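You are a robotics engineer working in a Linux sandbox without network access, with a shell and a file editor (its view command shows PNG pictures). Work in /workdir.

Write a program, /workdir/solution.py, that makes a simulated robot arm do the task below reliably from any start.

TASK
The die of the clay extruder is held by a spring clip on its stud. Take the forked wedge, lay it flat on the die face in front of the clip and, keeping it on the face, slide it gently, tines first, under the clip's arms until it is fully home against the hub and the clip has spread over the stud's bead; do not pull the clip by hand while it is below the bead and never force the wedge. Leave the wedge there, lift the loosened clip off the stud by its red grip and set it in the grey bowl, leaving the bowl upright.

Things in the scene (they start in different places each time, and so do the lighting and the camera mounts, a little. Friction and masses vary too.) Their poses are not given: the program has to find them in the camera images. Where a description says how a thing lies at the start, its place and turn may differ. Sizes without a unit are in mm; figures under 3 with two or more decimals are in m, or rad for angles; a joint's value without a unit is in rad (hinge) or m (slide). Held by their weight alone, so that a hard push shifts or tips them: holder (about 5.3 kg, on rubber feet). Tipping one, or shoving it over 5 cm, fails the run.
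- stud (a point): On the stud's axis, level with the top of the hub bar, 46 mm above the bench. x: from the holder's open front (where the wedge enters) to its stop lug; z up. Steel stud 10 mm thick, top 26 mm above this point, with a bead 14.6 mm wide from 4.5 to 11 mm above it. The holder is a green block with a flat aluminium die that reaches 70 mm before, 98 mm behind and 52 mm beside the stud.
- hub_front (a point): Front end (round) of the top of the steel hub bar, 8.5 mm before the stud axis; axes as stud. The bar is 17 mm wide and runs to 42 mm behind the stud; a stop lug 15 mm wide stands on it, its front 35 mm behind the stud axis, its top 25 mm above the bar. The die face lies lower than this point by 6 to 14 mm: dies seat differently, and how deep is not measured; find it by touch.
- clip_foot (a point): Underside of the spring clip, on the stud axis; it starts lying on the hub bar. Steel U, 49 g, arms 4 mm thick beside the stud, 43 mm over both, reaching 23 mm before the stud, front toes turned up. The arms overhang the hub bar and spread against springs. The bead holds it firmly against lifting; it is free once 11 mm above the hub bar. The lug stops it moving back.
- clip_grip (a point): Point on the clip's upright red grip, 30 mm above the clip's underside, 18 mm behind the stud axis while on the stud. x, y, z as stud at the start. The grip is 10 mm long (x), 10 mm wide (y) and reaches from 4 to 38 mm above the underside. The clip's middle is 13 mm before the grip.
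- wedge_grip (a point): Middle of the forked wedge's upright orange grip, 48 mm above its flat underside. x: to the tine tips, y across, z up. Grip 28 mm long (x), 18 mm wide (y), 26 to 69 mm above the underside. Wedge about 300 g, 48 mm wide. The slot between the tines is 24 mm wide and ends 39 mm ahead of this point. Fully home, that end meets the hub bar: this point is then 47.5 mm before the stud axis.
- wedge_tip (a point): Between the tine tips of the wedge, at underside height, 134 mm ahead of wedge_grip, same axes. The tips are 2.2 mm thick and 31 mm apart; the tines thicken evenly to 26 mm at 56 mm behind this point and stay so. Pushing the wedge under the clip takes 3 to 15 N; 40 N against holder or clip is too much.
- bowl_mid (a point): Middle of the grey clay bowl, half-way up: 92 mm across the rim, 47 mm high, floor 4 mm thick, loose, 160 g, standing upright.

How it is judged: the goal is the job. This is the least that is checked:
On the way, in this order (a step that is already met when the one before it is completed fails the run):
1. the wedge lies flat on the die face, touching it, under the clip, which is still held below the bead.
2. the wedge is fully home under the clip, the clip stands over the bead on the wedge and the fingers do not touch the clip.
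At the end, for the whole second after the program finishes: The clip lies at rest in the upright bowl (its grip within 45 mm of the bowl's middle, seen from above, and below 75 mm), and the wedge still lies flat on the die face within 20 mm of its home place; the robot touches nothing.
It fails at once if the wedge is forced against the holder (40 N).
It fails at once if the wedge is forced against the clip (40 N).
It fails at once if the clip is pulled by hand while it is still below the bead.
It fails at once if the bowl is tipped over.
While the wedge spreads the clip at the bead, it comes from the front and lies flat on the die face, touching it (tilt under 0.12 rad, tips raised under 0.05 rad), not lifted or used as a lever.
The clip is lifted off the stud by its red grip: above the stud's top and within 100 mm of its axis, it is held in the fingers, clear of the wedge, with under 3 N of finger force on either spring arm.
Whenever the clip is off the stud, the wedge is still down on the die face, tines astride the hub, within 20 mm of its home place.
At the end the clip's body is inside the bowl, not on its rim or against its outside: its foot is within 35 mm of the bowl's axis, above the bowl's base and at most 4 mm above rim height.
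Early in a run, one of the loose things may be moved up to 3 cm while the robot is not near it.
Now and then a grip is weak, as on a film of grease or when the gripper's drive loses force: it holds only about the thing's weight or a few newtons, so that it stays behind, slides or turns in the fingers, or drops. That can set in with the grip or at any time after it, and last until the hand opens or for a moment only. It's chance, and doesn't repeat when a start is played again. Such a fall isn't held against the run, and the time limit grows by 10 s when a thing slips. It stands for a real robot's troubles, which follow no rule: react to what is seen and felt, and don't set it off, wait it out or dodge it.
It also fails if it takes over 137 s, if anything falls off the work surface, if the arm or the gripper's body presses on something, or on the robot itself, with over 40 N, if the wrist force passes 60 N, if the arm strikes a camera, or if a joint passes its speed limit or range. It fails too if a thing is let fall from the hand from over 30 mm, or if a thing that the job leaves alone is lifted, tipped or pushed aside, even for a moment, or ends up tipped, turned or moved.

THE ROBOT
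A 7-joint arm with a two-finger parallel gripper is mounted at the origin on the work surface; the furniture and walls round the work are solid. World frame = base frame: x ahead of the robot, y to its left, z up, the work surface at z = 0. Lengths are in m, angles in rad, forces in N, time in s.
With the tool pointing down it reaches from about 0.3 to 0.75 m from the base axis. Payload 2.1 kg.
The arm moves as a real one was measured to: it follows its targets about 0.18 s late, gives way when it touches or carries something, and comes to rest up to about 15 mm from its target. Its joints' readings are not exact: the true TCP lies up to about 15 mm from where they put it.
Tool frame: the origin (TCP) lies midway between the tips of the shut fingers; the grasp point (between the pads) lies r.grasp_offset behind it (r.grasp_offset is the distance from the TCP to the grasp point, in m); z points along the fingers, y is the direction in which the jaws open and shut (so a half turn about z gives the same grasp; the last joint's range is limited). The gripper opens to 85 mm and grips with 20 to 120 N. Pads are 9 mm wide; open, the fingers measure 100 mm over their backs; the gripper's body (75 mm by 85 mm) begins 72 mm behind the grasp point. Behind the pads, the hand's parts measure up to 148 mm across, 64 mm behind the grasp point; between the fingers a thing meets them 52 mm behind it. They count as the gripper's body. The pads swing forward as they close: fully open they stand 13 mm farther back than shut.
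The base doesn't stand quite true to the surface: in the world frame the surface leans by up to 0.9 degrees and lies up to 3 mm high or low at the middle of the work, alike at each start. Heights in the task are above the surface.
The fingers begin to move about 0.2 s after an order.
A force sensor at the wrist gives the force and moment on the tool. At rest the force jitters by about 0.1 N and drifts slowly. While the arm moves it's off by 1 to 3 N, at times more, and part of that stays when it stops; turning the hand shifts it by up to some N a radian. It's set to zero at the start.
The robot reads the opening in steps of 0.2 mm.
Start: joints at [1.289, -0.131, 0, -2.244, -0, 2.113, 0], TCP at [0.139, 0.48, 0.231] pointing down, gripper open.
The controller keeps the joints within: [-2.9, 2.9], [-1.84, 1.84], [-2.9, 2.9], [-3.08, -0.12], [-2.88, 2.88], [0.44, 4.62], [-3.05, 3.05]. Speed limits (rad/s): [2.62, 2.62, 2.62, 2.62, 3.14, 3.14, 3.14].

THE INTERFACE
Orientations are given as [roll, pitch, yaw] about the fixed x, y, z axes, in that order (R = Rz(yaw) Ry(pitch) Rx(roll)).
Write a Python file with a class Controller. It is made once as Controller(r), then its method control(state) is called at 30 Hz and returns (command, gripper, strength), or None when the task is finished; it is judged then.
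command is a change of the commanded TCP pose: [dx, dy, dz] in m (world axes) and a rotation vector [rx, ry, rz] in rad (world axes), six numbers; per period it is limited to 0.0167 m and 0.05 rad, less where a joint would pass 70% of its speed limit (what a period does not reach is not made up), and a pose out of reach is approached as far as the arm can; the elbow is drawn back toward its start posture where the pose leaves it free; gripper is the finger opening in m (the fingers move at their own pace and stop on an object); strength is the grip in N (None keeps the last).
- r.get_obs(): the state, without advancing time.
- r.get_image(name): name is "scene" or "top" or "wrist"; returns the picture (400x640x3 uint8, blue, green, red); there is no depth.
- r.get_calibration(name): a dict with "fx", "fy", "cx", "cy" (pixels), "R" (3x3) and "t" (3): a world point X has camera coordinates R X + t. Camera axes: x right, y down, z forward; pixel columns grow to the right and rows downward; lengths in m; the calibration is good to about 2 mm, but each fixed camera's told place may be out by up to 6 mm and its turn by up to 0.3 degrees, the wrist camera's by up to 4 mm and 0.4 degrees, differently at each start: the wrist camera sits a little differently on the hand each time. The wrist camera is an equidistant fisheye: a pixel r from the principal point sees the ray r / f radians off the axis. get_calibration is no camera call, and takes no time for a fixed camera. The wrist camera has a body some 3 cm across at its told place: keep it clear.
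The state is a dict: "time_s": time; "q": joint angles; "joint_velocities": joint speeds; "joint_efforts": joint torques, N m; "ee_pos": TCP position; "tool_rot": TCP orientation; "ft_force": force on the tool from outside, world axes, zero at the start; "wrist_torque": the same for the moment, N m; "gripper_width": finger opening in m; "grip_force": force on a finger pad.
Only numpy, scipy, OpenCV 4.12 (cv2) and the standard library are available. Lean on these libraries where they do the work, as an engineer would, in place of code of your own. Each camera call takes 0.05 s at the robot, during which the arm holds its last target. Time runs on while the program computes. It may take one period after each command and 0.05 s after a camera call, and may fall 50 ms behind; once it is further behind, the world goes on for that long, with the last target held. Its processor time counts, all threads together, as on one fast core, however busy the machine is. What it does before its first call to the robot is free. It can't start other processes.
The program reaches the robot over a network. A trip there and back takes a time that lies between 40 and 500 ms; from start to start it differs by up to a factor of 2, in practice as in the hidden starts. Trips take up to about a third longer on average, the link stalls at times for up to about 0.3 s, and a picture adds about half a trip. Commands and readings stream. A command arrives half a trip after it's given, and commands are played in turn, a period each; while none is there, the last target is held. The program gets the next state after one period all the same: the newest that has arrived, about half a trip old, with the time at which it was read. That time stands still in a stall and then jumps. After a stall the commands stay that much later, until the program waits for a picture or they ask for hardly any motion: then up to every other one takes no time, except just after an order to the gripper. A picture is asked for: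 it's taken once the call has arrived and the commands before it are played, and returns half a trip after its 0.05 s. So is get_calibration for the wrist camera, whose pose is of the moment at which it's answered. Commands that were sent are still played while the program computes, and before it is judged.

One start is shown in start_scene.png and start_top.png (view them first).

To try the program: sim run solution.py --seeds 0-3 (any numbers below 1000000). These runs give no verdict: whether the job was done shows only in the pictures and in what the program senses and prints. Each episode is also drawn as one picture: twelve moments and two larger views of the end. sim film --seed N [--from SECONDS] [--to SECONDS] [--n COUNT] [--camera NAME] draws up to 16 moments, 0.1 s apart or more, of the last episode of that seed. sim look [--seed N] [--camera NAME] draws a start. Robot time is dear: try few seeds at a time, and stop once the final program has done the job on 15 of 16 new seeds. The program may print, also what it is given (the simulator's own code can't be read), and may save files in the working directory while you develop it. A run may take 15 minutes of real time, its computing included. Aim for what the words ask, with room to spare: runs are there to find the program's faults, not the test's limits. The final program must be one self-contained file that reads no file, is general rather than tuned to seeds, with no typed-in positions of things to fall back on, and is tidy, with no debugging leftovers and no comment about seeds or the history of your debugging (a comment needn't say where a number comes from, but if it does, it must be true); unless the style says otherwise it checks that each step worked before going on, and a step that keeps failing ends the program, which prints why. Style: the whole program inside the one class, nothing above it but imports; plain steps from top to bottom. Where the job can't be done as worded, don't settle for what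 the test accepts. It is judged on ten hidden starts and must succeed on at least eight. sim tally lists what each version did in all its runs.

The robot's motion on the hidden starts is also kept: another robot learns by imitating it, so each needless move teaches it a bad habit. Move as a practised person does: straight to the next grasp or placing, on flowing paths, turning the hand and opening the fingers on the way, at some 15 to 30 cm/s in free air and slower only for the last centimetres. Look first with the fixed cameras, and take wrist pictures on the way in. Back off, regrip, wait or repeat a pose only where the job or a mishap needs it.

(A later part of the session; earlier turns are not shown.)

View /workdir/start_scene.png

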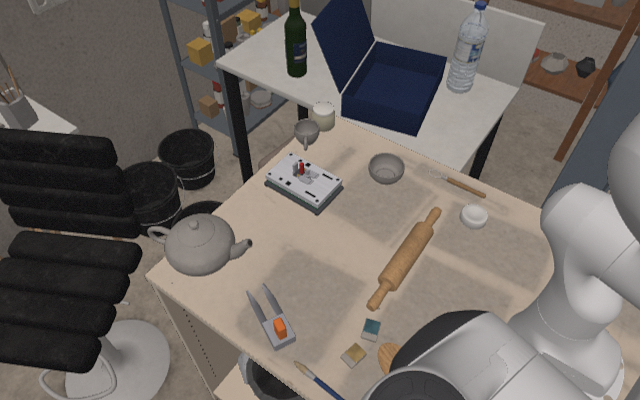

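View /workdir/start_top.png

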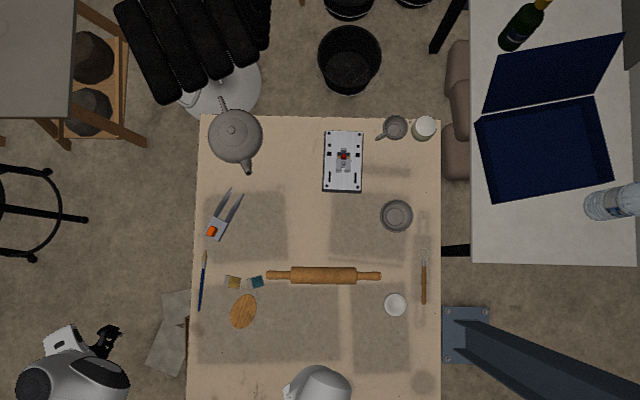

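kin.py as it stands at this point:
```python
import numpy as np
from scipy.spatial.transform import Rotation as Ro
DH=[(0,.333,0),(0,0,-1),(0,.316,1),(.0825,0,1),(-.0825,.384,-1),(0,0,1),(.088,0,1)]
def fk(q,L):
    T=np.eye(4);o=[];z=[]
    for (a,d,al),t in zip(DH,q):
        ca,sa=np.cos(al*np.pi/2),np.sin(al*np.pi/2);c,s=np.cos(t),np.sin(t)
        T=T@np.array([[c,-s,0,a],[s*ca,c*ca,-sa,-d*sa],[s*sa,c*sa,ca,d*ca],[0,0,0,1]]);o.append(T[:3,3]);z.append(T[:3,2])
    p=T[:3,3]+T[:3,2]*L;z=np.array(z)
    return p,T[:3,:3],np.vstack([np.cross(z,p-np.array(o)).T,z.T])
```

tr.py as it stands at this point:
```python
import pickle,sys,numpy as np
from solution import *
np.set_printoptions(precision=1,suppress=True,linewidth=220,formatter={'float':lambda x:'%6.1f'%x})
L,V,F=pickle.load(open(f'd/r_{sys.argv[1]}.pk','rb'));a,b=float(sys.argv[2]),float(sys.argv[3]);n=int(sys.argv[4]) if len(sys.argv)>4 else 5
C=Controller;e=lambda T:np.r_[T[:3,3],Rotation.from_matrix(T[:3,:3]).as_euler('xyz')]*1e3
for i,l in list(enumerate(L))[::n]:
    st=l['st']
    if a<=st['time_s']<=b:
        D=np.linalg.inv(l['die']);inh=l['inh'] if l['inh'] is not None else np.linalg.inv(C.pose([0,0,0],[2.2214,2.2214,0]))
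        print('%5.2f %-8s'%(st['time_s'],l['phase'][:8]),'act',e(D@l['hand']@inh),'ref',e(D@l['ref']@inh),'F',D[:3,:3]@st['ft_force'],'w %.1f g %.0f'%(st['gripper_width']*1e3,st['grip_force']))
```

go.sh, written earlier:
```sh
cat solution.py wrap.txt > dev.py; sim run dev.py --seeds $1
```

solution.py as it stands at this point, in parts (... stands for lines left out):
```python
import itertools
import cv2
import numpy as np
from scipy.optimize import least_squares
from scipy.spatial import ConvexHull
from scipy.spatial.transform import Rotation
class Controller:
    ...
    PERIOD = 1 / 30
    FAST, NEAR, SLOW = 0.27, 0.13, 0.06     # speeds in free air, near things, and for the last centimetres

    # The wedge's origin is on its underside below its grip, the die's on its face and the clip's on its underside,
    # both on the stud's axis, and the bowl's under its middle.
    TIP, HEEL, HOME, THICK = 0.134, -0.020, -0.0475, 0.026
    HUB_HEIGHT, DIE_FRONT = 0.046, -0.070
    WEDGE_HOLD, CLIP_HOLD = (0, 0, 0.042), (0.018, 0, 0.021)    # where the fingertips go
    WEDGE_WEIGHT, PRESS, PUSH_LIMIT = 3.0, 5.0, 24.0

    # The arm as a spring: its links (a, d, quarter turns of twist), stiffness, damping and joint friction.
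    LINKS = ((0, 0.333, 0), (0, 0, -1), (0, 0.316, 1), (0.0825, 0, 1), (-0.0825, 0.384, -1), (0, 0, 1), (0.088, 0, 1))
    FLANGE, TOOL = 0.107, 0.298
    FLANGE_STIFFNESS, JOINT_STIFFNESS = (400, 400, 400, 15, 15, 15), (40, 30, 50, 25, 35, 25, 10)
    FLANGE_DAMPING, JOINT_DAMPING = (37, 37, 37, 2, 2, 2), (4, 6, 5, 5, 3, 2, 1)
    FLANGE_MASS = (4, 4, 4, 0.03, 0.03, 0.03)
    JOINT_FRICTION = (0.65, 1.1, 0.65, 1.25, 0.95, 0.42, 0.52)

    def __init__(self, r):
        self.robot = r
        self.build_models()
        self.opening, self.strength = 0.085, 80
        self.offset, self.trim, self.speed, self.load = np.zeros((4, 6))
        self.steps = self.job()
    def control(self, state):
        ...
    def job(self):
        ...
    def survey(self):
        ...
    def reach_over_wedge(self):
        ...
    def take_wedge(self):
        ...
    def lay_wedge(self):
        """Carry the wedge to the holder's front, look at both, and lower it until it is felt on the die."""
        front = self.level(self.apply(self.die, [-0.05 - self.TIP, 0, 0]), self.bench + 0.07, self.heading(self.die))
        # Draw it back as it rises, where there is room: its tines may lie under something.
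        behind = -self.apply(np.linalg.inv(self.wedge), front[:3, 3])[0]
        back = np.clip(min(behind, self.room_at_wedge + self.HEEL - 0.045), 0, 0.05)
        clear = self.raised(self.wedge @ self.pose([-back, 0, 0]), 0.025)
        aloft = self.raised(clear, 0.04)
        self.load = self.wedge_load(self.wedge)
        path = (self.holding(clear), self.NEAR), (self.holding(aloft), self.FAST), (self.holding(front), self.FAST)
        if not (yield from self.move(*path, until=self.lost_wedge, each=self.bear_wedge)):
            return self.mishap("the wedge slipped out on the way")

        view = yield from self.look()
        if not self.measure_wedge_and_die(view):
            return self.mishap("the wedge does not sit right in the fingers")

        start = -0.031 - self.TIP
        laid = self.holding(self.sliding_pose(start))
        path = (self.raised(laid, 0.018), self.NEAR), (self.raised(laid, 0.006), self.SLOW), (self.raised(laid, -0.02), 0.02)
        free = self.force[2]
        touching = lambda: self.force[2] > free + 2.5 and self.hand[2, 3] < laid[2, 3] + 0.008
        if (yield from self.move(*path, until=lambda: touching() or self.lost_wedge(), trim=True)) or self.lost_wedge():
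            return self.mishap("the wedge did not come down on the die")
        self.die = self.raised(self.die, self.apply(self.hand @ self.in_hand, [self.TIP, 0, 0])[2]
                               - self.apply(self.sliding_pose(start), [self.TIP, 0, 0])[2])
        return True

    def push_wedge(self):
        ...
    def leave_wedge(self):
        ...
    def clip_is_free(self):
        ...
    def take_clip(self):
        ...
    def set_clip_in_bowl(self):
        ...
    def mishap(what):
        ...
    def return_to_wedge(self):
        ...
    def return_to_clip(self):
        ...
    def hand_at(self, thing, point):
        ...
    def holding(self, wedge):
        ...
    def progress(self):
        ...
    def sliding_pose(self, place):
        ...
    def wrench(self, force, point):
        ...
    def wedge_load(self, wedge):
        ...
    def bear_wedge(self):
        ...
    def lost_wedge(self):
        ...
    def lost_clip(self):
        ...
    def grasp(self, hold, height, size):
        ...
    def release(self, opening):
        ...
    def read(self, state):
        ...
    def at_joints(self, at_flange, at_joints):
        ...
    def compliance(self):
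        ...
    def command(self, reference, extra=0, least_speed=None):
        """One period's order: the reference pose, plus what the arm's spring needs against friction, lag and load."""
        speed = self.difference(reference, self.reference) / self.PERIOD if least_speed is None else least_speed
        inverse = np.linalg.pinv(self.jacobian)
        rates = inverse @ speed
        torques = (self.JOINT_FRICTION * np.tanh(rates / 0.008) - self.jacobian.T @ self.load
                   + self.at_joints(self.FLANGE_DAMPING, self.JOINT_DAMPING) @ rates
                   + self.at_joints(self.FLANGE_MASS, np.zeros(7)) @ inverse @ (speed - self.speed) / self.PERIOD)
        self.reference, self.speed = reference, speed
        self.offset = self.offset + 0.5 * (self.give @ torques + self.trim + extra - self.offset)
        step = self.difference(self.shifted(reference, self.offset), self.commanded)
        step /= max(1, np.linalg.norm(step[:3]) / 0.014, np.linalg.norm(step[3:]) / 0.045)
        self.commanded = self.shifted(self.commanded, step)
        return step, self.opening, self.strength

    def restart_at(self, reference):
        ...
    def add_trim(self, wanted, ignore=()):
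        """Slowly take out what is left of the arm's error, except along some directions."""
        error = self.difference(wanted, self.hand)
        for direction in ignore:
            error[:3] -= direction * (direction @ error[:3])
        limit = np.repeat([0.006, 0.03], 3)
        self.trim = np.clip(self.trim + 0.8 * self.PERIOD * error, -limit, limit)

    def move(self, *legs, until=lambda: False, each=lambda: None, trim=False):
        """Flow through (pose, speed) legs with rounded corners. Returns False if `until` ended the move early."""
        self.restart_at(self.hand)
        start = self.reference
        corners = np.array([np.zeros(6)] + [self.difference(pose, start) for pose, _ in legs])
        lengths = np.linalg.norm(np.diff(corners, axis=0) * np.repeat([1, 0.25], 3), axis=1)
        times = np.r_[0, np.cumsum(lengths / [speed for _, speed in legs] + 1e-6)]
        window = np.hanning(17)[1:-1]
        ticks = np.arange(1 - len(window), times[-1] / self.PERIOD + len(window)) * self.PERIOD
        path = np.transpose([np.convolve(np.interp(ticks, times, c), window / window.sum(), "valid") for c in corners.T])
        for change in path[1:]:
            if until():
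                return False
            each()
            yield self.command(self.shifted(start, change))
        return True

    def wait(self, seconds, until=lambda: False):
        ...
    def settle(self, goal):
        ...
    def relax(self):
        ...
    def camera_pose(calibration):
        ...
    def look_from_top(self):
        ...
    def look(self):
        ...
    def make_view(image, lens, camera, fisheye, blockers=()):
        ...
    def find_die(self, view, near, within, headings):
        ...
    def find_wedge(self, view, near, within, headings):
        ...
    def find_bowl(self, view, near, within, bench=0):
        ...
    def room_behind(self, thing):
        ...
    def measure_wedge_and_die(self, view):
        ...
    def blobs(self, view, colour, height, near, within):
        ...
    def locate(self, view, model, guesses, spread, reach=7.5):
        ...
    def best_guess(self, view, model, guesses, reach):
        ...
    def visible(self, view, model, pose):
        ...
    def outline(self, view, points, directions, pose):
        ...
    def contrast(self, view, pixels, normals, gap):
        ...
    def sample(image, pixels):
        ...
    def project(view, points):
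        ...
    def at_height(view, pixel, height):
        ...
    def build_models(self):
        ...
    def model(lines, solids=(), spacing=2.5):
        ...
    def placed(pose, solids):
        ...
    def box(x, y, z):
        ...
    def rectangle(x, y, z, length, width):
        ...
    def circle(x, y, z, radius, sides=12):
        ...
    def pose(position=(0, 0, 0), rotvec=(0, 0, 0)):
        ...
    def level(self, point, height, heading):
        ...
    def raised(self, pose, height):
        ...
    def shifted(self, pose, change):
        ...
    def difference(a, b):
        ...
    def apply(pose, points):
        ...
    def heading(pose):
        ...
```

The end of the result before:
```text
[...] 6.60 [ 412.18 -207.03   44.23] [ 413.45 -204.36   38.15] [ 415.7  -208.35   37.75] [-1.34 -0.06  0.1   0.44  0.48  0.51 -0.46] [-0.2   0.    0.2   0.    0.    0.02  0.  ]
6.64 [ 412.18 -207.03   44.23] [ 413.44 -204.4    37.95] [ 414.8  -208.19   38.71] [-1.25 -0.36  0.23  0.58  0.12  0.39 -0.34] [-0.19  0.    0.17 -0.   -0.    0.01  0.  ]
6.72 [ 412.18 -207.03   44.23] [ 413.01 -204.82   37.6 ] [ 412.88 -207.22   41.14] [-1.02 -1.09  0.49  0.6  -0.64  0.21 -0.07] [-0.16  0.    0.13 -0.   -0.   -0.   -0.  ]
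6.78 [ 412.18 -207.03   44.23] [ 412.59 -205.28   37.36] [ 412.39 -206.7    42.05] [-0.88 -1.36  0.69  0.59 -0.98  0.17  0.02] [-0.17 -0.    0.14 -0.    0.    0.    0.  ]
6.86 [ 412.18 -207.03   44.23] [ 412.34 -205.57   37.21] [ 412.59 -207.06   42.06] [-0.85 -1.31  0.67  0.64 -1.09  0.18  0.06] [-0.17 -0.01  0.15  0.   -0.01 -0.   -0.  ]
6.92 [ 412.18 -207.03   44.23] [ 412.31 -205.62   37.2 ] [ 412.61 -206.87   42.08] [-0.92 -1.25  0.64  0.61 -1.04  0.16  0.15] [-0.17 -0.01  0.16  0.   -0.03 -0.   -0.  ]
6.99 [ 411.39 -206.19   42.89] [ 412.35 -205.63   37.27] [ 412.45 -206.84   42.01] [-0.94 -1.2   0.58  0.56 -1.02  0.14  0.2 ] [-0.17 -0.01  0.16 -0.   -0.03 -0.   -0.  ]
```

```bash
cd /workdir; cat > armsim.py <<'E'
import numpy as np,pickle
from kin import *
from solution import Controller as C
Q0=np.array([1.289,-.131,0,-2.244,0,2.113,0]);FR=np.array([.75,1.15,.65,1.22,.98,.45,.52])
def T_of(q):
    p,R,J=fk(q,.298);T=np.eye(4);T[:3,:3]=R;T[:3,3]=p;return T,J
c0=C.__new__(C)
class Arm:
    def __init__(s,alpha=.02,tau=.03,bias=np.zeros(7),ds=1,m1=.5,q=None):
        s.qd=Q0.copy();s.qf=Q0.copy();s.q=np.array([1.289,-.1321,0,-2.2429,0,2.1124,0]);s.v=np.zeros(7);s.goal=T_of(Q0)[0]
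        s.alpha,s.tau,s.bias,s.ds,s.m1=alpha,tau,bias,ds,m1;s.f=np.zeros(7);s.ext=lambda T,v:np.zeros(6)
    def step(s,d,n=5):
        if d is not None:
            s.goal=c0.shifted(s.goal,d);J=T_of(s.qd)[1];s.qd=s.qd+s.alpha*(np.eye(7)-np.linalg.pinv(J)@J)@(Q0-s.qd)
            for _ in range(2):
                T,J=T_of(s.qd);s.qd=s.qd+np.linalg.pinv(J)@C.difference(s.goal,T)
        Jf=fk(s.q,.107)[2];K=Jf.T@np.diag(C.FLANGE_STIFFNESS)@Jf+np.diag(C.JOINT_STIFFNESS);D=s.ds*(Jf.T@np.diag(C.FLANGE_DAMPING)@Jf+np.diag(C.JOINT_DAMPING))
        M=4*Jf[:3].T@Jf[:3]+np.diag([.15,.86,.15,.1,.11,.14,.04]);dt=1/30/n;A=np.linalg.inv(M+dt*D)
        T,J=T_of(s.q);s.w=s.ext(T,J@s.v);te=J.T@s.w
        for _ in range(n):
            s.qf=s.qf+(s.qd-s.qf)*(1-np.exp(-dt/s.tau));v=A@(M@s.v+dt*(K@(s.qf-s.q)+s.bias+te+s.f))
            for it in range(3):
                for j in range(7):
                    fn=min(FR[j],max(-FR[j],s.f[j]-v[j]/(A[j,j]*dt)));v=v+A[:,j]*dt*(fn-s.f[j]);s.f[j]=fn
            s.v=v;s.q=s.q+dt*v
if __name__=='__main__':
    from scipy.optimize import least_squares
    np.set_printoptions(precision=3,suppress=True,linewidth=200)
    def data(f):
        if 'r_' in f: L=[(l['st'],l['cmd']) for l in pickle.load(open(f,'rb'))[0] if l['st']['gripper_width']>.04]
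        else: L=[(l[0],C.pose(l[1],Ro.from_quat(l[2]).as_rotvec())) for l in pickle.load(open(f,'rb'))[0]]
        return L
    L=data('d/p2.pk')[:700]
    def run(L,x,nd):
        a=Arm(x[0],x[1],np.r_[0,x[2],0,x[3],0,x[4],0],x[5]);prev=T_of(L[0][0]['q'])[0];Q=[];tp=0
        for st,cmd in L:
            if st['time_s']-tp>.45:
                for k in range(12): a.step(None)
            tp=st['time_s'];a.step(C.difference(cmd,prev));prev=cmd;Q.append(a.q.copy())
        r=[]
        for i in range(nd,len(L)):
            st=L[i][0];slow=np.abs(st['joint_velocities'][[1,3,5]]).max()<.03 and np.allclose(L[i][1],L[i-nd-6][1])
            r.append(np.r_[C.difference(T_of(Q[i-nd])[0],T_of(st['q'])[0])*np.repeat([1e3,300],3)*(1 if slow else .2),(Q[i-nd]-st['q'])[2]*30])
        return np.array(r)
    x0=np.array([.02,.04,0,0,0,1.])
    for nd in(9,10,11,12): print(nd,run(L,x0,nd).std(0))
    s=least_squares(lambda x:run(L,x,10).ravel(),x0,x_scale=[.01,.02,.2,.2,.05,.1],diff_step=None,loss='soft_l1',max_nfev=8,jac=lambda x:np.array([(run(L,x+d,10).ravel()-run(L,x-d,10).ravel())/2/d.sum() for d in np.diag([.003,.005,.05,.05,.02,.03])]).T)
    print(s.x,s.fun.reshape(-1,7).std(0),s.fun.reshape(-1,7).mean(0))
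E
time python3 armsim.py
```

```text
9 [1.332 1.259 0.578 1.058 0.646 1.046 2.831]
10 [1.033 1.077 0.428 1.024 0.612 0.938 2.853]
11 [0.79  0.949 0.302 0.992 0.583 0.85  2.878]
12 [0.666 0.899 0.244 0.962 0.558 0.788 2.904]
[ 0.065  0.096 -0.037  0.51   0.048  1.017] [0.501 0.776 0.303 0.983 0.596 0.843 3.115] [ 0.07  -0.213  0.009 -0.237 -0.099  0.601 -8.2  ]

real	1m0.918s
user	1m2.040s
sys	0m0.068s
```

```bash
cd /workdir; cat > t12.py <<'E'
from armsim import *
np.set_printoptions(precision=2,suppress=True,linewidth=200)
L=[(l['st'],l['cmd']) for l in pickle.load(open('d/r_532_23.pk','rb'))[0] if l['st']['gripper_width']>.04]
for al in(0.01,.065):
  a=Arm(al,.06,np.array([0,0,0,.5,0,0,0]));prev=T_of(L[0][0]['q'])[0];Q=[];tp=0
  for st,cmd in L:
    if st['time_s']-tp>.45:
        for k in range(12): a.step(None)
    tp=st['time_s'];a.step(C.difference(cmd,prev));prev=cmd;Q.append(a.q.copy())
  for i in range(11,len(L),10): print('%.2f'%L[i][0]['time_s'],L[i][0]['q'],Q[i-11][[0,2]],C.difference(T_of(Q[i-11])[0],T_of(L[i][0]['q'])[0])*1e3)
L=pickle.load(open('d/p2.pk','rb'))[0]
for l in L[::150]:
    q=l[0]['q'];J=T_of(q)[1];print(q,(np.eye(7)-np.linalg.pinv(J)@J)@(Q0-q))
E
python3 t12.py
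```

```text
1.17 [ 1.29 -0.13 -0.   -2.24 -0.    2.11  0.  ] [ 1.29 -0.  ] [-0.   -0.03 -0.01 -0.04  0.01  0.  ]
1.50 [ 1.28 -0.14 -0.01 -2.26 -0.    2.11 -0.03] [ 1.28 -0.02] [ 4.09 -5.5  -1.76  0.11  1.73 16.52]
1.86 [ 1.22 -0.29 -0.1  -2.44 -0.04  2.15 -0.25] [ 1.23 -0.12] [  4.55 -10.82  -2.79   0.61   0.54  31.2 ]
2.17 [ 1.16 -0.41 -0.19 -2.58 -0.1   2.17 -0.46] [ 1.16 -0.24] [  9.03 -20.67  -3.78   2.62   0.95  43.25]
2.52 [ 1.04 -0.51 -0.3  -2.69 -0.18  2.19 -0.74] [ 1.07 -0.38] [  6.52 -15.26  -2.57   1.88  -1.25  35.39]
2.86 [ 0.91 -0.54 -0.4  -2.74 -0.26  2.22 -1.02] [ 0.98 -0.53] [  6.17 -16.55  -2.61  -0.02  -1.74  35.18]
3.18 [ 0.77 -0.56 -0.5  -2.77 -0.33  2.23 -1.3 ] [ 0.87 -0.67] [  4.25 -20.19  -2.75   3.14  -9.84  35.95]
3.52 [ 0.63 -0.58 -0.62 -2.78 -0.41  2.25 -1.6 ] [ 0.78 -0.84] [  0.32 -17.61  -7.71   4.93  -4.95  38.32]
3.85 [ 0.52 -0.54 -0.74 -2.77 -0.44  2.32 -1.91] [ 0.76 -1.04] [  4.37 -20.45  -6.46  -1.83   6.8   36.47]
4.18 [ 0.48 -0.35 -0.87 -2.65 -0.39  2.4  -2.25] [ 0.86 -1.3 ] [  4.47 -20.35  -8.41  22.2    9.12  27.26]
5.16 [ 0.34 -0.09 -0.83 -2.52 -0.13  2.45 -2.67] [ 0.99 -1.5 ] [ 0.65 -1.49 -2.51 14.36 -5.13  0.8 ]
5.52 [ 0.34 -0.09 -0.83 -2.52 -0.13  2.45 -2.67] [ 0.99 -1.49] [ 2.38 -0.07 -0.48 11.26 -6.3   7.25]
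5.85 [ 0.28 -0.04 -0.76 -2.53 -0.03  2.51 -2.71] [ 1.08 -1.61] [ -0.77  -8.83 -11.55  -3.86   0.53  20.29]
6.19 [ 0.2   0.07 -0.66 -2.55  0.11  2.62 -2.8 ] [ 1.2  -1.76] [ -3.36 -11.54  -5.2  -16.93   5.28  26.29]
6.53 [ 0.12  0.13 -0.56 -2.55  0.17  2.67 -2.84] [ 1.25 -1.82] [-3.68 -7.71  0.41 -9.83  0.04 25.65]
6.86 [ 0.06  0.13 -0.51 -2.55  0.17  2.68 -2.84] [ 1.24 -1.8 ] [-0.49 -2.86  4.69 -6.59 -4.97 22.83]
7.19 [ 0.    0.13 -0.45 -2.55  0.16  2.68 -2.84] [ 1.23 -1.79] [ -2.    -3.38   4.69 -12.55  -0.72  15.31]
7.52 [-0.05  0.13 -0.4  -2.55  0.15  2.68 -2.84] [ 1.22 -1.78] [ -3.16  -2.61   5.67 -12.06   1.78   6.55]
7.86 [-0.1   0.1  -0.36 -2.55  0.11  2.67 -2.82] [ 1.17 -1.73] [-4.11 -3.58  7.26 -9.56  3.12  0.01]
8.19 [-0.14  0.1  -0.32 -2.55  0.11  2.67 -2.82] [ 1.17 -1.74] [ -4.59  -4.8    3.61 -12.28   2.33   6.38]
1.17 [ 1.29 -0.13 -0.   -2.24 -0.    2.11  0.  ] [ 1.29 -0.  ] [-0.   -0.03 -0.01 -0.04  0.01  0.  ]
1.50 [ 1.28 -0.14 -0.01 -2.26 -0.    2.11 -0.03] [ 1.28 -0.02] [ 4.1  -5.5  -1.76  0.1   1.72 16.52]
1.86 [ 1.22 -0.29 -0.1  -2.44 -0.04  2.15 -0.25] [ 1.23 -0.12] [  4.59 -10.84  -2.79   0.51   0.36  31.16]
2.17 [ 1.16 -0.41 -0.19 -2.58 -0.1   2.17 -0.46] [ 1.17 -0.25] [  9.12 -20.73  -3.79   2.31   0.66  43.17]
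2.52 [ 1.04 -0.51 -0.3  -2.69 -0.18  2.19 -0.74] [ 1.08 -0.39] [  6.61 -15.36  -2.58   1.42  -1.52  35.31]
2.86 [ 0.91 -0.54 -0.4  -2.74 -0.26  2.22 -1.02] [ 0.99 -0.54] [  6.2  -16.64  -2.6   -0.36  -1.87  35.13]
3.18 [ 0.77 -0.56 -0.5  -2.77 -0.33  2.23 -1.3 ] [ 0.88 -0.68] [  4.25 -20.21  -2.73   3.06  -9.96  35.91]
3.52 [ 0.63 -0.58 -0.62 -2.78 -0.41  2.25 -1.6 ] [ 0.78 -0.84] [  0.31 -17.59  -7.59   5.14  -4.96  38.3 ]
3.85 [ 0.52 -0.54 -0.74 -2.77 -0.44  2.32 -1.91] [ 0.76 -1.04] [  4.33 -19.92  -6.17  -0.06   6.14  36.66]
4.18 [ 0.48 -0.35 -0.87 -2.65 -0.39  2.4  -2.25] [ 0.86 -1.3 ] [  4.5  -20.92  -8.52  19.68   9.66  27.27]
5.16 [ 0.34 -0.09 -0.83 -2.52 -0.13  2.45 -2.67] [ 1.  -1.5] [ 0.89 -5.4  -2.67 -6.49 -2.84 -0.05]
5.52 [ 0.34 -0.09 -0.83 -2.52 -0.13  2.45 -2.67] [ 1.  -1.5] [-0.2  -1.12 -1.9   4.69 -0.52 15.71]
5.85 [ 0.28 -0.04 -0.76 -2.53 -0.03  2.51 -2.71] [ 1.08 -1.6 ] [ -2.98 -12.88 -11.39 -22.46   9.53  20.28]
6.19 [ 0.2   0.07 -0.66 -2.55  0.11  2.62 -2.8 ] [ 1.17 -1.71] [ -5.07 -12.17  -5.59 -20.76   9.53  27.1 ]
6.53 [ 0.12  0.13 -0.56 -2.55  0.17  2.67 -2.84] [ 1.2  -1.76] [-4.43 -6.53 -0.25 -6.74 -0.43 26.88]
6.86 [ 0.06  0.13 -0.51 -2.55  0.17  2.68 -2.84] [ 1.2  -1.75] [-0.92 -1.64  3.54 -4.61 -5.54 26.05]
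7.19 [ 0.    0.13 -0.45 -2.55  0.16  2.68 -2.84] [ 1.19 -1.75] [-1.5  -2.29  3.82 -9.   -2.83 18.41]
7.52 [-0.05  0.13 -0.4  -2.55  0.15  2.68 -2.84] [ 1.19 -1.74] [ -2.    -3.43   5.29 -13.58  -1.06   9.75]
7.86 [-0.1   0.1  -0.36 -2.55  0.11  2.67 -2.82] [ 1.16 -1.71] [ -2.19  -5.41   6.14 -16.67  -4.43   3.11]
8.19 [-0.14  0.1  -0.32 -2.55  0.11  2.67 -2.82] [ 1.16 -1.71] [ -3.92  -6.26   3.23 -18.68   2.27   0.75]
[ 1.29 -0.13  0.   -2.24  0.    2.11 -0.  ] [ 0.  0. -0. -0. -0.  0.  0.]
[ 0.67  0.11 -0.14 -2.28 -0.01  2.35 -0.83] [ 0.19  0.   -0.19 -0.    0.03  0.   -0.02]
[ 0.56  0.1   0.   -2.3  -0.01  2.35 -0.77] [ 0.32 -0.   -0.32 -0.    0.05  0.   -0.03]
[ 0.53  0.1  -0.02 -2.29  0.04  2.39 -0.78] [ 0.32  0.   -0.32  0.    0.05 -0.   -0.03]
[ 0.58  0.03  0.03 -2.31  0.01  2.3  -0.6 ] [ 0.36 -0.   -0.36  0.    0.01 -0.   -0.01]
[ 0.51  0.03 -0.03 -2.39  0.01  2.43 -0.91] [ 0.36  0.   -0.36  0.    0.01 -0.   -0.01]
[ 0.12  0.   -0.06 -2.3  -0.04  2.29 -1.86] [ 0.56  0.   -0.56 -0.    0.    0.   -0.  ]
[ 0.04 -0.01 -0.03 -2.29  0.03  2.3  -1.89] [ 0.62 -0.   -0.62 -0.   -0.01  0.    0.01]
[ 0.04  0.08  0.   -2.21  0.02  2.3  -1.89] [ 0.54 -0.   -0.54  0.    0.06 -0.   -0.04]
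[ 0.02  0.04 -0.01 -2.2  -0.03  2.22 -1.72] [ 0.59  0.   -0.6  -0.    0.03  0.   -0.02]
[-0.15 -0.07 -0.1  -2.46 -0.02  2.38 -1.48] [ 0.72 -0.   -0.72  0.   -0.07 -0.    0.05]
[-0.23 -0.   -0.04 -2.37 -0.02  2.34 -1.39] [ 0.74 -0.   -0.74  0.   -0.   -0.    0.  ]
[-0.27 -0.05 -0.   -2.41 -0.03  2.39 -1.44] [ 0.82  0.   -0.82  0.   -0.06 -0.    0.05]
[-0.25 -0.03 -0.01 -2.43  0.06  2.39 -1.45] [ 0.79 -0.   -0.79 -0.   -0.04  0.    0.03]
[-0.24 -0.14  0.01 -2.55  0.04  2.42 -1.44] [ 0.85  0.   -0.86 -0.   -0.18  0.    0.14]
```

```bash
cd /workdir; sed -i 's/@(Q0-s.qd)/@(-s.qd*np.eye(7)[2])/' armsim.py; cat > t12.py <<'E'
from armsim import *
from scipy.optimize import least_squares
np.set_printoptions(precision=3,suppress=True,linewidth=200)
def data(f):
    if 'r_' in f: return [(l['st'],l['cmd']) for l in pickle.load(open(f,'rb'))[0] if l['st']['gripper_width']>.04]
    return [(l[0],C.pose(l[1],Ro.from_quat(l[2]).as_rotvec())) for l in pickle.load(open(f,'rb'))[0]]
def run(L,x,nd):
    a=Arm(x[0],x[1],np.r_[0,x[2],0,x[3],0,x[4],0],x[5]);prev=T_of(L[0][0]['q'])[0];Q=[];tp=0
    for st,cmd in L:
        if st['time_s']-tp>.45:
            for k in range(6): a.step(None,3)
        tp=st['time_s'];a.step(C.difference(cmd,prev),3);prev=cmd;Q.append(a.q.copy())
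    r=[]
    for i in range(nd+6,len(L)):
        st=L[i][0];slow=np.abs(st['joint_velocities'][[1,3,5]]).max()<.03 and np.allclose(L[i][1],L[i-nd-6][1])
        r.append(np.r_[C.difference(T_of(Q[i-nd])[0],T_of(st['q'])[0])*np.repeat([1e3,300],3)*(1 if slow else .2),(Q[i-nd]-st['q'])[2]*10])
    return np.array(r)
import sys
L=data(sys.argv[1])[:600];nd=int(sys.argv[2])
s=least_squares(lambda x:run(L,x,nd).ravel(),[.025,.05,0,0,0,1.],x_scale=[.01,.02,.2,.2,.05,.1],loss='soft_l1',max_nfev=7,jac=lambda x:np.array([(run(L,x+d,nd).ravel()-run(L,x-d,nd).ravel())/2/d.sum() for d in np.diag([.003,.005,.05,.05,.02,.03])]).T)
print(sys.argv[1:],s.x,s.fun.reshape(-1,7).std(0),s.fun.reshape(-1,7).mean(0))
E
export OMP_NUM_THREADS=1; python3 t12.py d/p1.pk 13 & python3 t12.py d/p2.pk 12 & python3 t12.py d/r_532_23.pk 13 & python3 t12.py d/r_532_23.pk 12; wait
```

```text
['d/r_532_23.pk', '12'] [ 0.028  0.104  0.44   0.442 -0.118  1.032] [0.36  0.917 0.246 0.266 0.206 0.374 0.326] [-0.137 -0.039 -0.017  0.091  0.033  0.421 -0.032]
['d/r_532_23.pk', '13'] [ 0.028  0.055  0.477  0.437 -0.122  1.189] [0.373 0.932 0.267 0.313 0.248 0.351 0.339] [-0.136 -0.039 -0.028  0.096 -0.001  0.411 -0.022]
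['d/p1.pk', '13'] [ 0.025  0.046  0.2    0.355 -0.01   1.168] [0.25  0.331 0.188 0.12  0.197 0.438 0.133] [-0.081 -0.27  -0.019  0.038  0.005  0.318 -0.013]
['d/p2.pk', '12'] [ 0.023  0.036 -0.037  0.507  0.067  1.079] [0.162 0.159 0.122 0.111 0.101 0.492 0.042] [-0.038  0.055 -0.016  0.081  0.053  0.552 -0.026]
```

```bash
cd /workdir; python3 - <<'E'
s=open('solution.py').read()
s=s.replace("""    FLANGE_MASS = (4, 4, 4, 0.03, 0.03, 0.03)
    JOINT_FRICTION = (0.65, 1.1, 0.65, 1.25, 0.95, 0.42, 0.52)
""","""    FLANGE_MASS, JOINT_INERTIA = (4, 4, 4, 0, 0, 0), (0.15, 0.86, 0.15, 0.1, 0.11, 0.14, 0.04)
    JOINT_FRICTION, JOINT_BIAS = (0.72, 1.15, 0.65, 1.22, 0.98, 0.45, 0.52), (0, 0.3, 0, 0.3, 0, 0, 0)
    ELBOW_RETURN = 0.75      # rate at which the arm's own controller draws joint 3 back
    DS, FS, MS, EPS = 1,1,1,0.008
""")
s=s.replace("""        rates = inverse @ speed
        torques = (self.JOINT_FRICTION * np.tanh(rates / 0.008) - self.jacobian.T @ self.load
                   + self.at_joints(self.FLANGE_DAMPING, self.JOINT_DAMPING) @ rates
                   + self.at_joints(self.FLANGE_MASS, np.zeros(7)) @ inverse""","""        rates = inverse @ speed - (np.eye(7) - inverse @ self.jacobian)[2] * self.ELBOW_RETURN * self.state["q"][2]
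        torques = (self.FS*np.array(self.JOINT_FRICTION) * np.tanh(rates / self.EPS) - self.JOINT_BIAS - self.jacobian.T @ self.load
                   + self.DS*self.at_joints(self.FLANGE_DAMPING, self.JOINT_DAMPING) @ rates
                   + self.MS*self.at_joints(self.FLANGE_MASS, self.JOINT_INERTIA) @ inverse""")
open('solution.py','w').write(s)
E
cat > tune.py <<'E'
from armsim import *
from multiprocessing import Pool
np.set_printoptions(precision=1,suppress=True,linewidth=200)
def trial(arg):
    P,seed=arg;rng=np.random.default_rng(seed);c=C(None);c.__dict__.update(P)
    a=Arm(.025,.045,np.array([0,rng.uniform(0,.4),0,rng.uniform(.35,.5),0,0,0]),1.08);hist=[];E=[]
    def st():
        T=T_of(a.q)[0];return dict(time_s=len(hist)/30,q=a.q.copy(),ee_pos=T[:3,3],tool_rot=Ro.from_matrix(T[:3,:3]).as_euler('xyz'),ft_force=np.zeros(3))
    nd=int(rng.integers(8,13))
    def go(g):
        for o in g:
            a.step(o[0],3);hist.append(st());c.read(hist[max(0,len(hist)-nd-1)])
    def pic():
        go(c.wait(.1))
        for k in range(3): a.step(None,3)
        T=T_of(a.q)[0]
        for k in range(5): a.step(None,3)
        c.read(st());E.append(C.difference(T,c.hand))
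        for k in range(8): a.step(None,3)
        hist.extend([st()]*20)
    c.read(st());c.reference=c.commanded=c.hand
    w=c.level([rng.uniform(.38,.5),rng.choice([-1,1])*rng.uniform(.14,.3)],0,rng.uniform(-.7,.7));hold=c.hand_at(w,c.WEDGE_HOLD)
    go(c.move((c.raised(hold,.07),.27)));pic();hold=c.shifted(hold,rng.normal(size=6)*[.006,.006,.003,.015,.015,.02])
    go(c.move((c.raised(hold,.042),.13),(hold,.078)));go(c.wait(.4));E.append(C.difference(T_of(a.q)[0],hold))
    d=c.level([rng.uniform(.49,.64),rng.uniform(-.1,.1)],.036,rng.uniform(-.3,.3));h=c.hand_at(d,(.018,0,.047))
    go(c.move((c.raised(c.hand,.1),.2),(c.hand_at(d,(-.0475,0,.04)),.2)));go(c.wait(3))
    go(c.move((c.raised(c.hand,.048),.13),(c.raised(h,.04),.13)));pic();h=c.shifted(h,rng.normal(size=6)*.002)
    go(c.move((c.raised(h,.028),.13),(h,.06)));go(c.wait(.4));E.append(C.difference(T_of(a.q)[0],h))
    return E
if __name__=='__main__':
  with Pool(4) as p:
    for P in [{},dict(DS=.8),dict(FS=.8),dict(FS=.85,DS=.9),dict(MS=1.4),dict(MS=.5),dict(EPS=.02),dict(EPS=.003),dict(JOINT_BIAS=(0,.5,0,.3,0,0,0))]:
        E=np.array(p.map(trial,[(P,s) for s in range(16)]))*1e3;print(P)
        for k,n in enumerate(('pic','wedge','pic','clip')): print('  ',n,E[:,k].mean(0),np.sqrt((E[:,k]**2).mean(0)))
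E
export OMP_NUM_THREADS=1; time python3 tune.py
```

```text
{}
   pic [-0.2  0.3 -0.4  0.1  1.   0.9] [0.4 0.3 0.8 0.5 1.8 1.6]
   wedge [ 0.7 -0.5 -2.  -1.8  0.8  0.4] [0.8 0.6 2.2 2.3 1.4 0.9]
   pic [-0. -0.  0. -0. -0.  0.] [0. 0. 0. 0. 0. 0.]
   clip [ 0.6 -0.4 -1.9 -1.8  0.4  0.3] [0.6 0.5 1.9 2.3 0.5 1.9]
{'DS': 0.8}
   pic [-0.2  0.2 -0.1 -0.1  0.5  0.5] [0.3 0.3 0.4 0.8 0.8 0.6]
   wedge [ 0.3 -0.3 -1.5 -0.9  1.1  0.4] [0.4 0.4 1.6 1.7 1.3 0.9]
   pic [ 0. -0.  0. -0. -0. -0.] [0.  0.  0.  0.  0.  0.1]
   clip [ 0.5 -0.4 -1.  -1.7  0.2  0.2] [0.6 0.5 1.1 2.4 0.4 2.1]
{'FS': 0.8}
   pic [-0.2  0.2 -0.4 -0.2  0.9  0.7] [0.4 0.3 0.6 0.8 1.6 1.1]
   wedge [ 0.1 -0.1 -1.7 -0.1  2.7 -0.2] [0.5 0.3 1.7 2.2 2.8 1.8]
   pic [ 0. -0.  0. -0. -0. -0.] [0.  0.  0.  0.1 0.  0. ]
   clip [ 0.5 -0.  -0.9 -0.3  1.9 -0.1] [0.6 0.6 0.9 2.9 2.  3.3]
{'FS': 0.85, 'DS': 0.9}
   pic [-0.2  0.2 -0.2 -0.3  0.7  0.7] [0.3 0.3 0.3 0.8 1.1 0.9]
   wedge [ 0.1 -0.1 -1.5  0.   2.4  0.1] [0.4 0.3 1.5 1.8 2.6 1. ]
   pic [ 0. -0.  0. -0. -0. -0.] [0.  0.  0.  0.  0.  0.1]
   clip [ 0.5 -0.1 -0.7 -0.7  1.4 -0.4] [0.6 0.5 0.8 2.6 1.5 3. ]
{'MS': 1.4}
   pic [-0.2  0.8 -0.   0.6  0.3  1.4] [0.4 0.8 0.5 0.8 0.8 1.9]
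   wedge [ 0.5 -0.3 -1.3 -0.8  1.   0.4] [0.6 0.4 1.4 1.7 1.3 0.9]
   pic [ 0. -0.  0. -0. -0. -0.] [0.  0.1 0.  0.  0.  0.1]
   clip [ 0.6 -0.4 -0.9 -1.6 -0.   0.2] [0.7 0.5 1.  2.3 0.4 2. ]
{'MS': 0.5}
   pic [-0.  -0.5 -0.7 -0.6  1.4 -0.1] [0.6 0.7 1.3 1.6 3.  1.5]
   wedge [ 0.8 -0.6 -2.6 -2.5 -0.3  0.5] [1.  0.7 3.  2.7 1.7 0.9]
   pic [-0.   0.   0.  -0.  -0.   0.1] [0.  0.  0.  0.  0.  0.1]
   clip [ 0.4 -0.5 -3.1 -1.9  0.9  0.3] [0.5 0.6 3.1 2.4 1.  2.1]
{'EPS': 0.02}
   pic [-0.2  0.3 -0.5  0.1  0.9  0.8] [0.4 0.3 0.8 0.5 1.8 1.4]
   wedge [ 0.4 -0.2 -2.2 -0.4  2.4  1. ] [0.5 0.5 2.3 1.1 2.8 1.7]
   pic [ 0.  -0.   0.  -0.1 -0.  -0. ] [0.  0.  0.  0.1 0.  0.1]
   clip [ 0.8  0.1 -1.6  0.4  0.7 -0. ] [0.8 0.6 1.7 2.6 0.8 3. ]
{'EPS': 0.003}
   pic [-0.1  0.1 -0.4 -0.3  1.1  1. ] [0.5 0.4 0.8 0.8 1.7 1.6]
   wedge [ 0.8 -0.3 -1.6 -1.5 -0.3 -0.1] [1.  0.6 1.8 1.9 1.2 0.4]
   pic [ 0.  0.  0.  0. -0.  0.] [0.  0.  0.  0.  0.  0.1]
   clip [ 0.5 -0.5 -1.9 -1.8  0.3  0.4] [0.6 0.5 1.9 2.1 0.5 1.4]
{'JOINT_BIAS': (0, 0.5, 0, 0.3, 0, 0, 0)}
   pic [-0.2  0.2 -0.4  0.1  1.   0.9] [0.4 0.4 0.8 0.4 1.8 1.6]
   wedge [ 0.4 -0.3 -1.4 -0.8  0.2  0.4] [0.7 0.4 1.7 1.8 1.5 0.9]
   pic [-0.  0.  0. -0. -0.  0.] [0. 0. 0. 0. 0. 0.]
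   clip [ 0.1 -0.4 -1.3 -1.7 -0.   0.3] [0.3 0.5 1.3 2.2 0.4 1.9]

real	0m21.117s
user	1m17.623s
sys	0m0.123s
```

```bash
cd /workdir; python3 - <<'E'
s=open('solution.py').read()
s=s.replace("    DS, FS, MS, EPS = 1,1,1,0.008\n","").replace("self.FS*np.array(self.JOINT_FRICTION) * np.tanh(rates / self.EPS)","self.JOINT_FRICTION * np.tanh(rates / 0.006)").replace("self.DS*","").replace("self.MS*","")
s=s.replace("(37, 37, 37, 2, 2, 2), (4, 6, 5, 5, 3, 2, 1)","(32, 32, 32, 1.7, 1.7, 1.7), (3.4, 5.1, 4.3, 4.3, 2.6, 1.7, 0.9)").replace("(4, 4, 4, 0, 0, 0), (0.15, 0.86, 0.15, 0.1, 0.11, 0.14, 0.04)","(4.8, 4.8, 4.8, 0, 0, 0), (0.18, 1.0, 0.18, 0.12, 0.13, 0.17, 0.05)").replace("(0.72, 1.15, 0.65, 1.22, 0.98, 0.45, 0.52), (0, 0.3, 0, 0.3, 0, 0, 0)","(0.7, 1.1, 0.62, 1.16, 0.93, 0.43, 0.5), (0, 0.45, 0, 0.3, 0, 0, 0)")
s=s.replace("3.0, 5.0, 24.0","3.0, 4.0, 27.0").replace("self.trim + 0.8 * self.PERIOD","self.trim + 1.1 * self.PERIOD").replace(", trim=True","").replace(", trim=False","")
open('solution.py','w').write(s)
s=open('tr.py').read().replace(",'w %.1f",",'M',D[:3,:3]@st['wrist_torque']*10,'w %.1f");open('tr.py','w').write(s)
E
python3 tr.py 532_23 12.5 18 8; sh go.sh 1-2
```

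```text
12.53 lay_wedg act [-165.3    1.3   21.2   -3.5    5.8   14.2] ref [-165.0    0.0    0.6    0.0    8.0   -0.0] F [   0.0    0.6   -2.8] M [  -0.1    0.1    0.0] w 25.4 g 80
12.80 lay_wedg act [-162.0   -0.7    3.5   -7.5    9.3    1.6] ref [-165.1    0.1   -4.8    0.0    8.0   -0.0] F [  -0.2    0.3   -3.2] M [   0.3    0.6   -0.1] w 25.4 g 80
13.07 lay_wedg act [-161.1   -2.1    0.7   -6.7    4.7   -1.3] ref [-165.3    0.1  -10.1    0.0    8.0   -0.0] F [   0.2    0.2   -2.7] M [   0.0    0.8   -0.0] w 25.4 g 80
13.33 push_wed act [-159.2   -1.1   -0.7   -4.6   -3.8   -1.8] ref [-159.1   -0.0    1.1   -0.0    8.0   -0.0] F [  -0.7   -0.2   -0.2] M [  -0.1   -0.8   -0.1] w 25.4 g 80
13.60 push_wed act [-156.1    0.1   -2.2   -1.7  -13.2   -2.1] ref [-153.2    0.0    1.1   -0.0    8.0   -0.0] F [  -1.1   -0.4    2.7] M [   0.0   -0.9   -0.1] w 25.4 g 80
13.86 push_wed act [-154.2    0.6   -2.5    1.0  -16.7   -4.0] ref [-142.6   -0.0    1.1   -0.0    8.0   -0.0] F [  -0.3    0.7    1.1] M [   3.4   -3.3    0.5] w 25.4 g 80
14.12 push_wed act [-151.9   -2.4    0.5   -3.1    7.9   -7.1] ref [-135.9    0.0    1.1   -0.0    8.0   -0.0] F [  -0.6   -0.0    0.3] M [   0.5   -0.9    0.1] w 25.4 g 80
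14.39 push_wed act [-140.9   -2.7    1.2   -1.2   16.9   -5.7] ref [-124.9    0.0    1.1   -0.0    8.0   -0.0] F [  -0.7   -0.2    1.1] M [   0.4   -1.9    0.0] w 25.4 g 80
14.66 push_wed act [-130.5   -2.1    1.4   -0.5   20.5   -3.2] ref [-114.5   -0.0    1.1   -0.0    8.0   -0.0] F [  -1.1   -0.0    0.7] M [   0.7   -1.7    0.1] w 25.4 g 80
14.91 push_wed act [-122.7   -2.0    1.5   -1.7   24.9   -0.5] ref [-106.7   -0.0    1.1   -0.0    8.0   -0.0] F [  -4.3   -0.8    3.3] M [  -0.6    5.8    0.1] w 25.4 g 80
15.18 push_wed act [-120.1   -2.6    2.7   -6.4   34.3    2.5] ref [-104.1   -0.0    1.1   -0.0    8.0   -0.0] F [  -8.5   -0.9    5.5] M [  -1.6   16.9    0.3] w 25.4 g 80
15.46 push_wed act [-117.9   -2.8    3.2   -8.4   37.7    4.0] ref [-101.9   -0.0    1.1   -0.0    8.0   -0.0] F [ -11.8   -1.4    6.2] M [  -2.2   27.3    0.5] w 25.4 g 80
15.73 push_wed act [-116.9   -3.1    3.5   -9.1   36.3    5.6] ref [-100.9   -0.0    1.1   -0.0    8.0   -0.0] F [ -12.7   -1.0    3.6] M [  -1.4   33.1    0.8] w 25.4 g 80
16.00 push_wed act [-114.8   -3.2    3.1   -8.0   32.0    6.2] ref [ -98.8    0.0    1.1   -0.0    8.0   -0.0] F [ -16.4   -1.5    4.1] M [  -2.3   43.9    0.8] w 25.4 g 80
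16.25 push_wed act [-112.9   -3.2    2.8   -7.0   29.3    5.5] ref [-102.9    0.0    1.1   -0.0    8.0   -0.0] F [ -20.0   -2.3    5.4] M [  -3.5   54.2    0.9] w 25.4 g 80
16.52 push_wed act [-111.1   -3.1    2.8   -6.0   27.8    4.4] ref [-101.1    0.0    1.1   -0.0    8.0   -0.0] F [ -23.5   -2.4    5.9] M [  -3.8   64.8    0.9] w 25.4 g 80
16.78 relax    act [-110.3   -2.7    2.8   -4.8   25.9    4.4] ref [-110.6   -2.8    2.7   -5.3   26.8    4.3] F [ -26.5   -3.5    5.3] M [  -6.9   74.4    0.4] w 25.4 g 80
seed 1: ran (27.39 s, 0.34 s of it while the program computed)
  peaks (forces smoothed over 0.04 s; joint_speed as a share of its limit): {'wrist_N': 23.99, 'joint_speed': 0.26}
  printed:
        die [514.8  73.7  36.   -0.    0.  276.5] 0.90
        wedge [ 402.5  306.1   -0.     0.     0.  -287.4] 0.88
        bowl [ 434.7 -129.    -0.     0.     0.     0. ] 1.00
    [0.0] reach_over_wedge
        fingers [-0.6  2.3 -6.4 -0.   0.  -0. ] 1.00
        wedge [ 418.1  302.1    1.1   16.2  -35.2 -288.7] 0.82
    [3.1] take_wedge
       settle 0.16 s [ 0.7  0.6 -3.1  1.6 -0.8  4.6]
    [5.4] lay_wedge
        wedge [338.5  23.2  71.8   3.2  -7.5 267. ] 0.79
        die [529.5  64.2  44.4 -22.8 -20.1 266. ] 0.94
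        clip [530.5  59.9  52.8 -26.5 -14.7 481.3] 0.90
    [9.6] push_wedge
    [14.5] leave_wedge
        die [527.8  63.3  40.5 -29.1 -26.3 264.3] 0.88
        wedge [-46.8  -0.2  -1.8  19.6 -19.1  -5.7] 0.68
        clip [ 1.2 -2.4 26.8 -2.2  8.7 55.4] 0.96
    [17.1] take_clip
       settle 0.12 s [ 1.4 -0.3 -1.8  2.2 -1.5  7.1]
    [19.0] set_clip_in_bowl
        bowl [ 447.4 -143.3   -7.1    0.     0.    -0. ] 0.70
    Done: the clip is in the bowl.
    log 515_74 room 0.18300000000000013 depth 0.008350788517698444 t 25.425
seed 2: ran (31.6 s, 0.34 s of it while the program computed)
  peaks (forces smoothed over 0.04 s; joint_speed as a share of its limit): {'wrist_N': 18.38, 'joint_speed': 0.39}
  printed:
        die [ 604.2   80.1   36.    -0.     0.  -238.9] 0.93
        wedge [ 451.  -206.2    0.    -0.    -0.   203.8] 0.92
        bowl [455.7 222.   -0.    0.    0.   -0. ] 1.00
    [0.0] reach_over_wedge
        fingers [ 0.7 -0.9 -5.7  0.   0.   0. ] 1.00
        wedge [ 450.4 -212.8    2.3  -10.9   -9.8  179.2] 0.84
    [5.2] take_wedge
       settle 0.53 s [-0.3 -2.2  1.1 -2.9 -0.4  4.3]
    [8.0] lay_wedge
        wedge [ 422.   122.    75.1   -5.1  -20.8 -247.6] 0.80
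        die [ 611.4   74.8   40.4   -8.6  -21.5 -256.4] 0.97
        clip [609.6  69.   51.8 -14.2 -18.3  25. ] 0.95
    [12.8] push_wedge
    [17.4] leave_wedge
        die [ 608.    74.7   37.9  -21.   -27.1 -255.3] 0.81
        wedge [-46.9   2.8  -3.1  15.5 -33.7 -14.6] 0.73
        clip [  0.8  -3.1  25.5   0.8   0.4 138.4] 0.94
    [20.5] take_clip
       settle 0.28 s [ 1.2 -0.3 -2.2  1.  -1.4  5.6]
    [22.8] set_clip_in_bowl
        bowl [469.7 248.7  -5.5   0.    0.   -0. ] 0.82
    Done: the clip is in the bowl.
    log 604_80 room 0.25 depth 0.011320137276535216 t 29.3917
seed 1 drawn, picture: /workdir/pics/film_7_1.png
seed 2 drawn, picture: /workdir/pics/film_7_2.png
2 run
```

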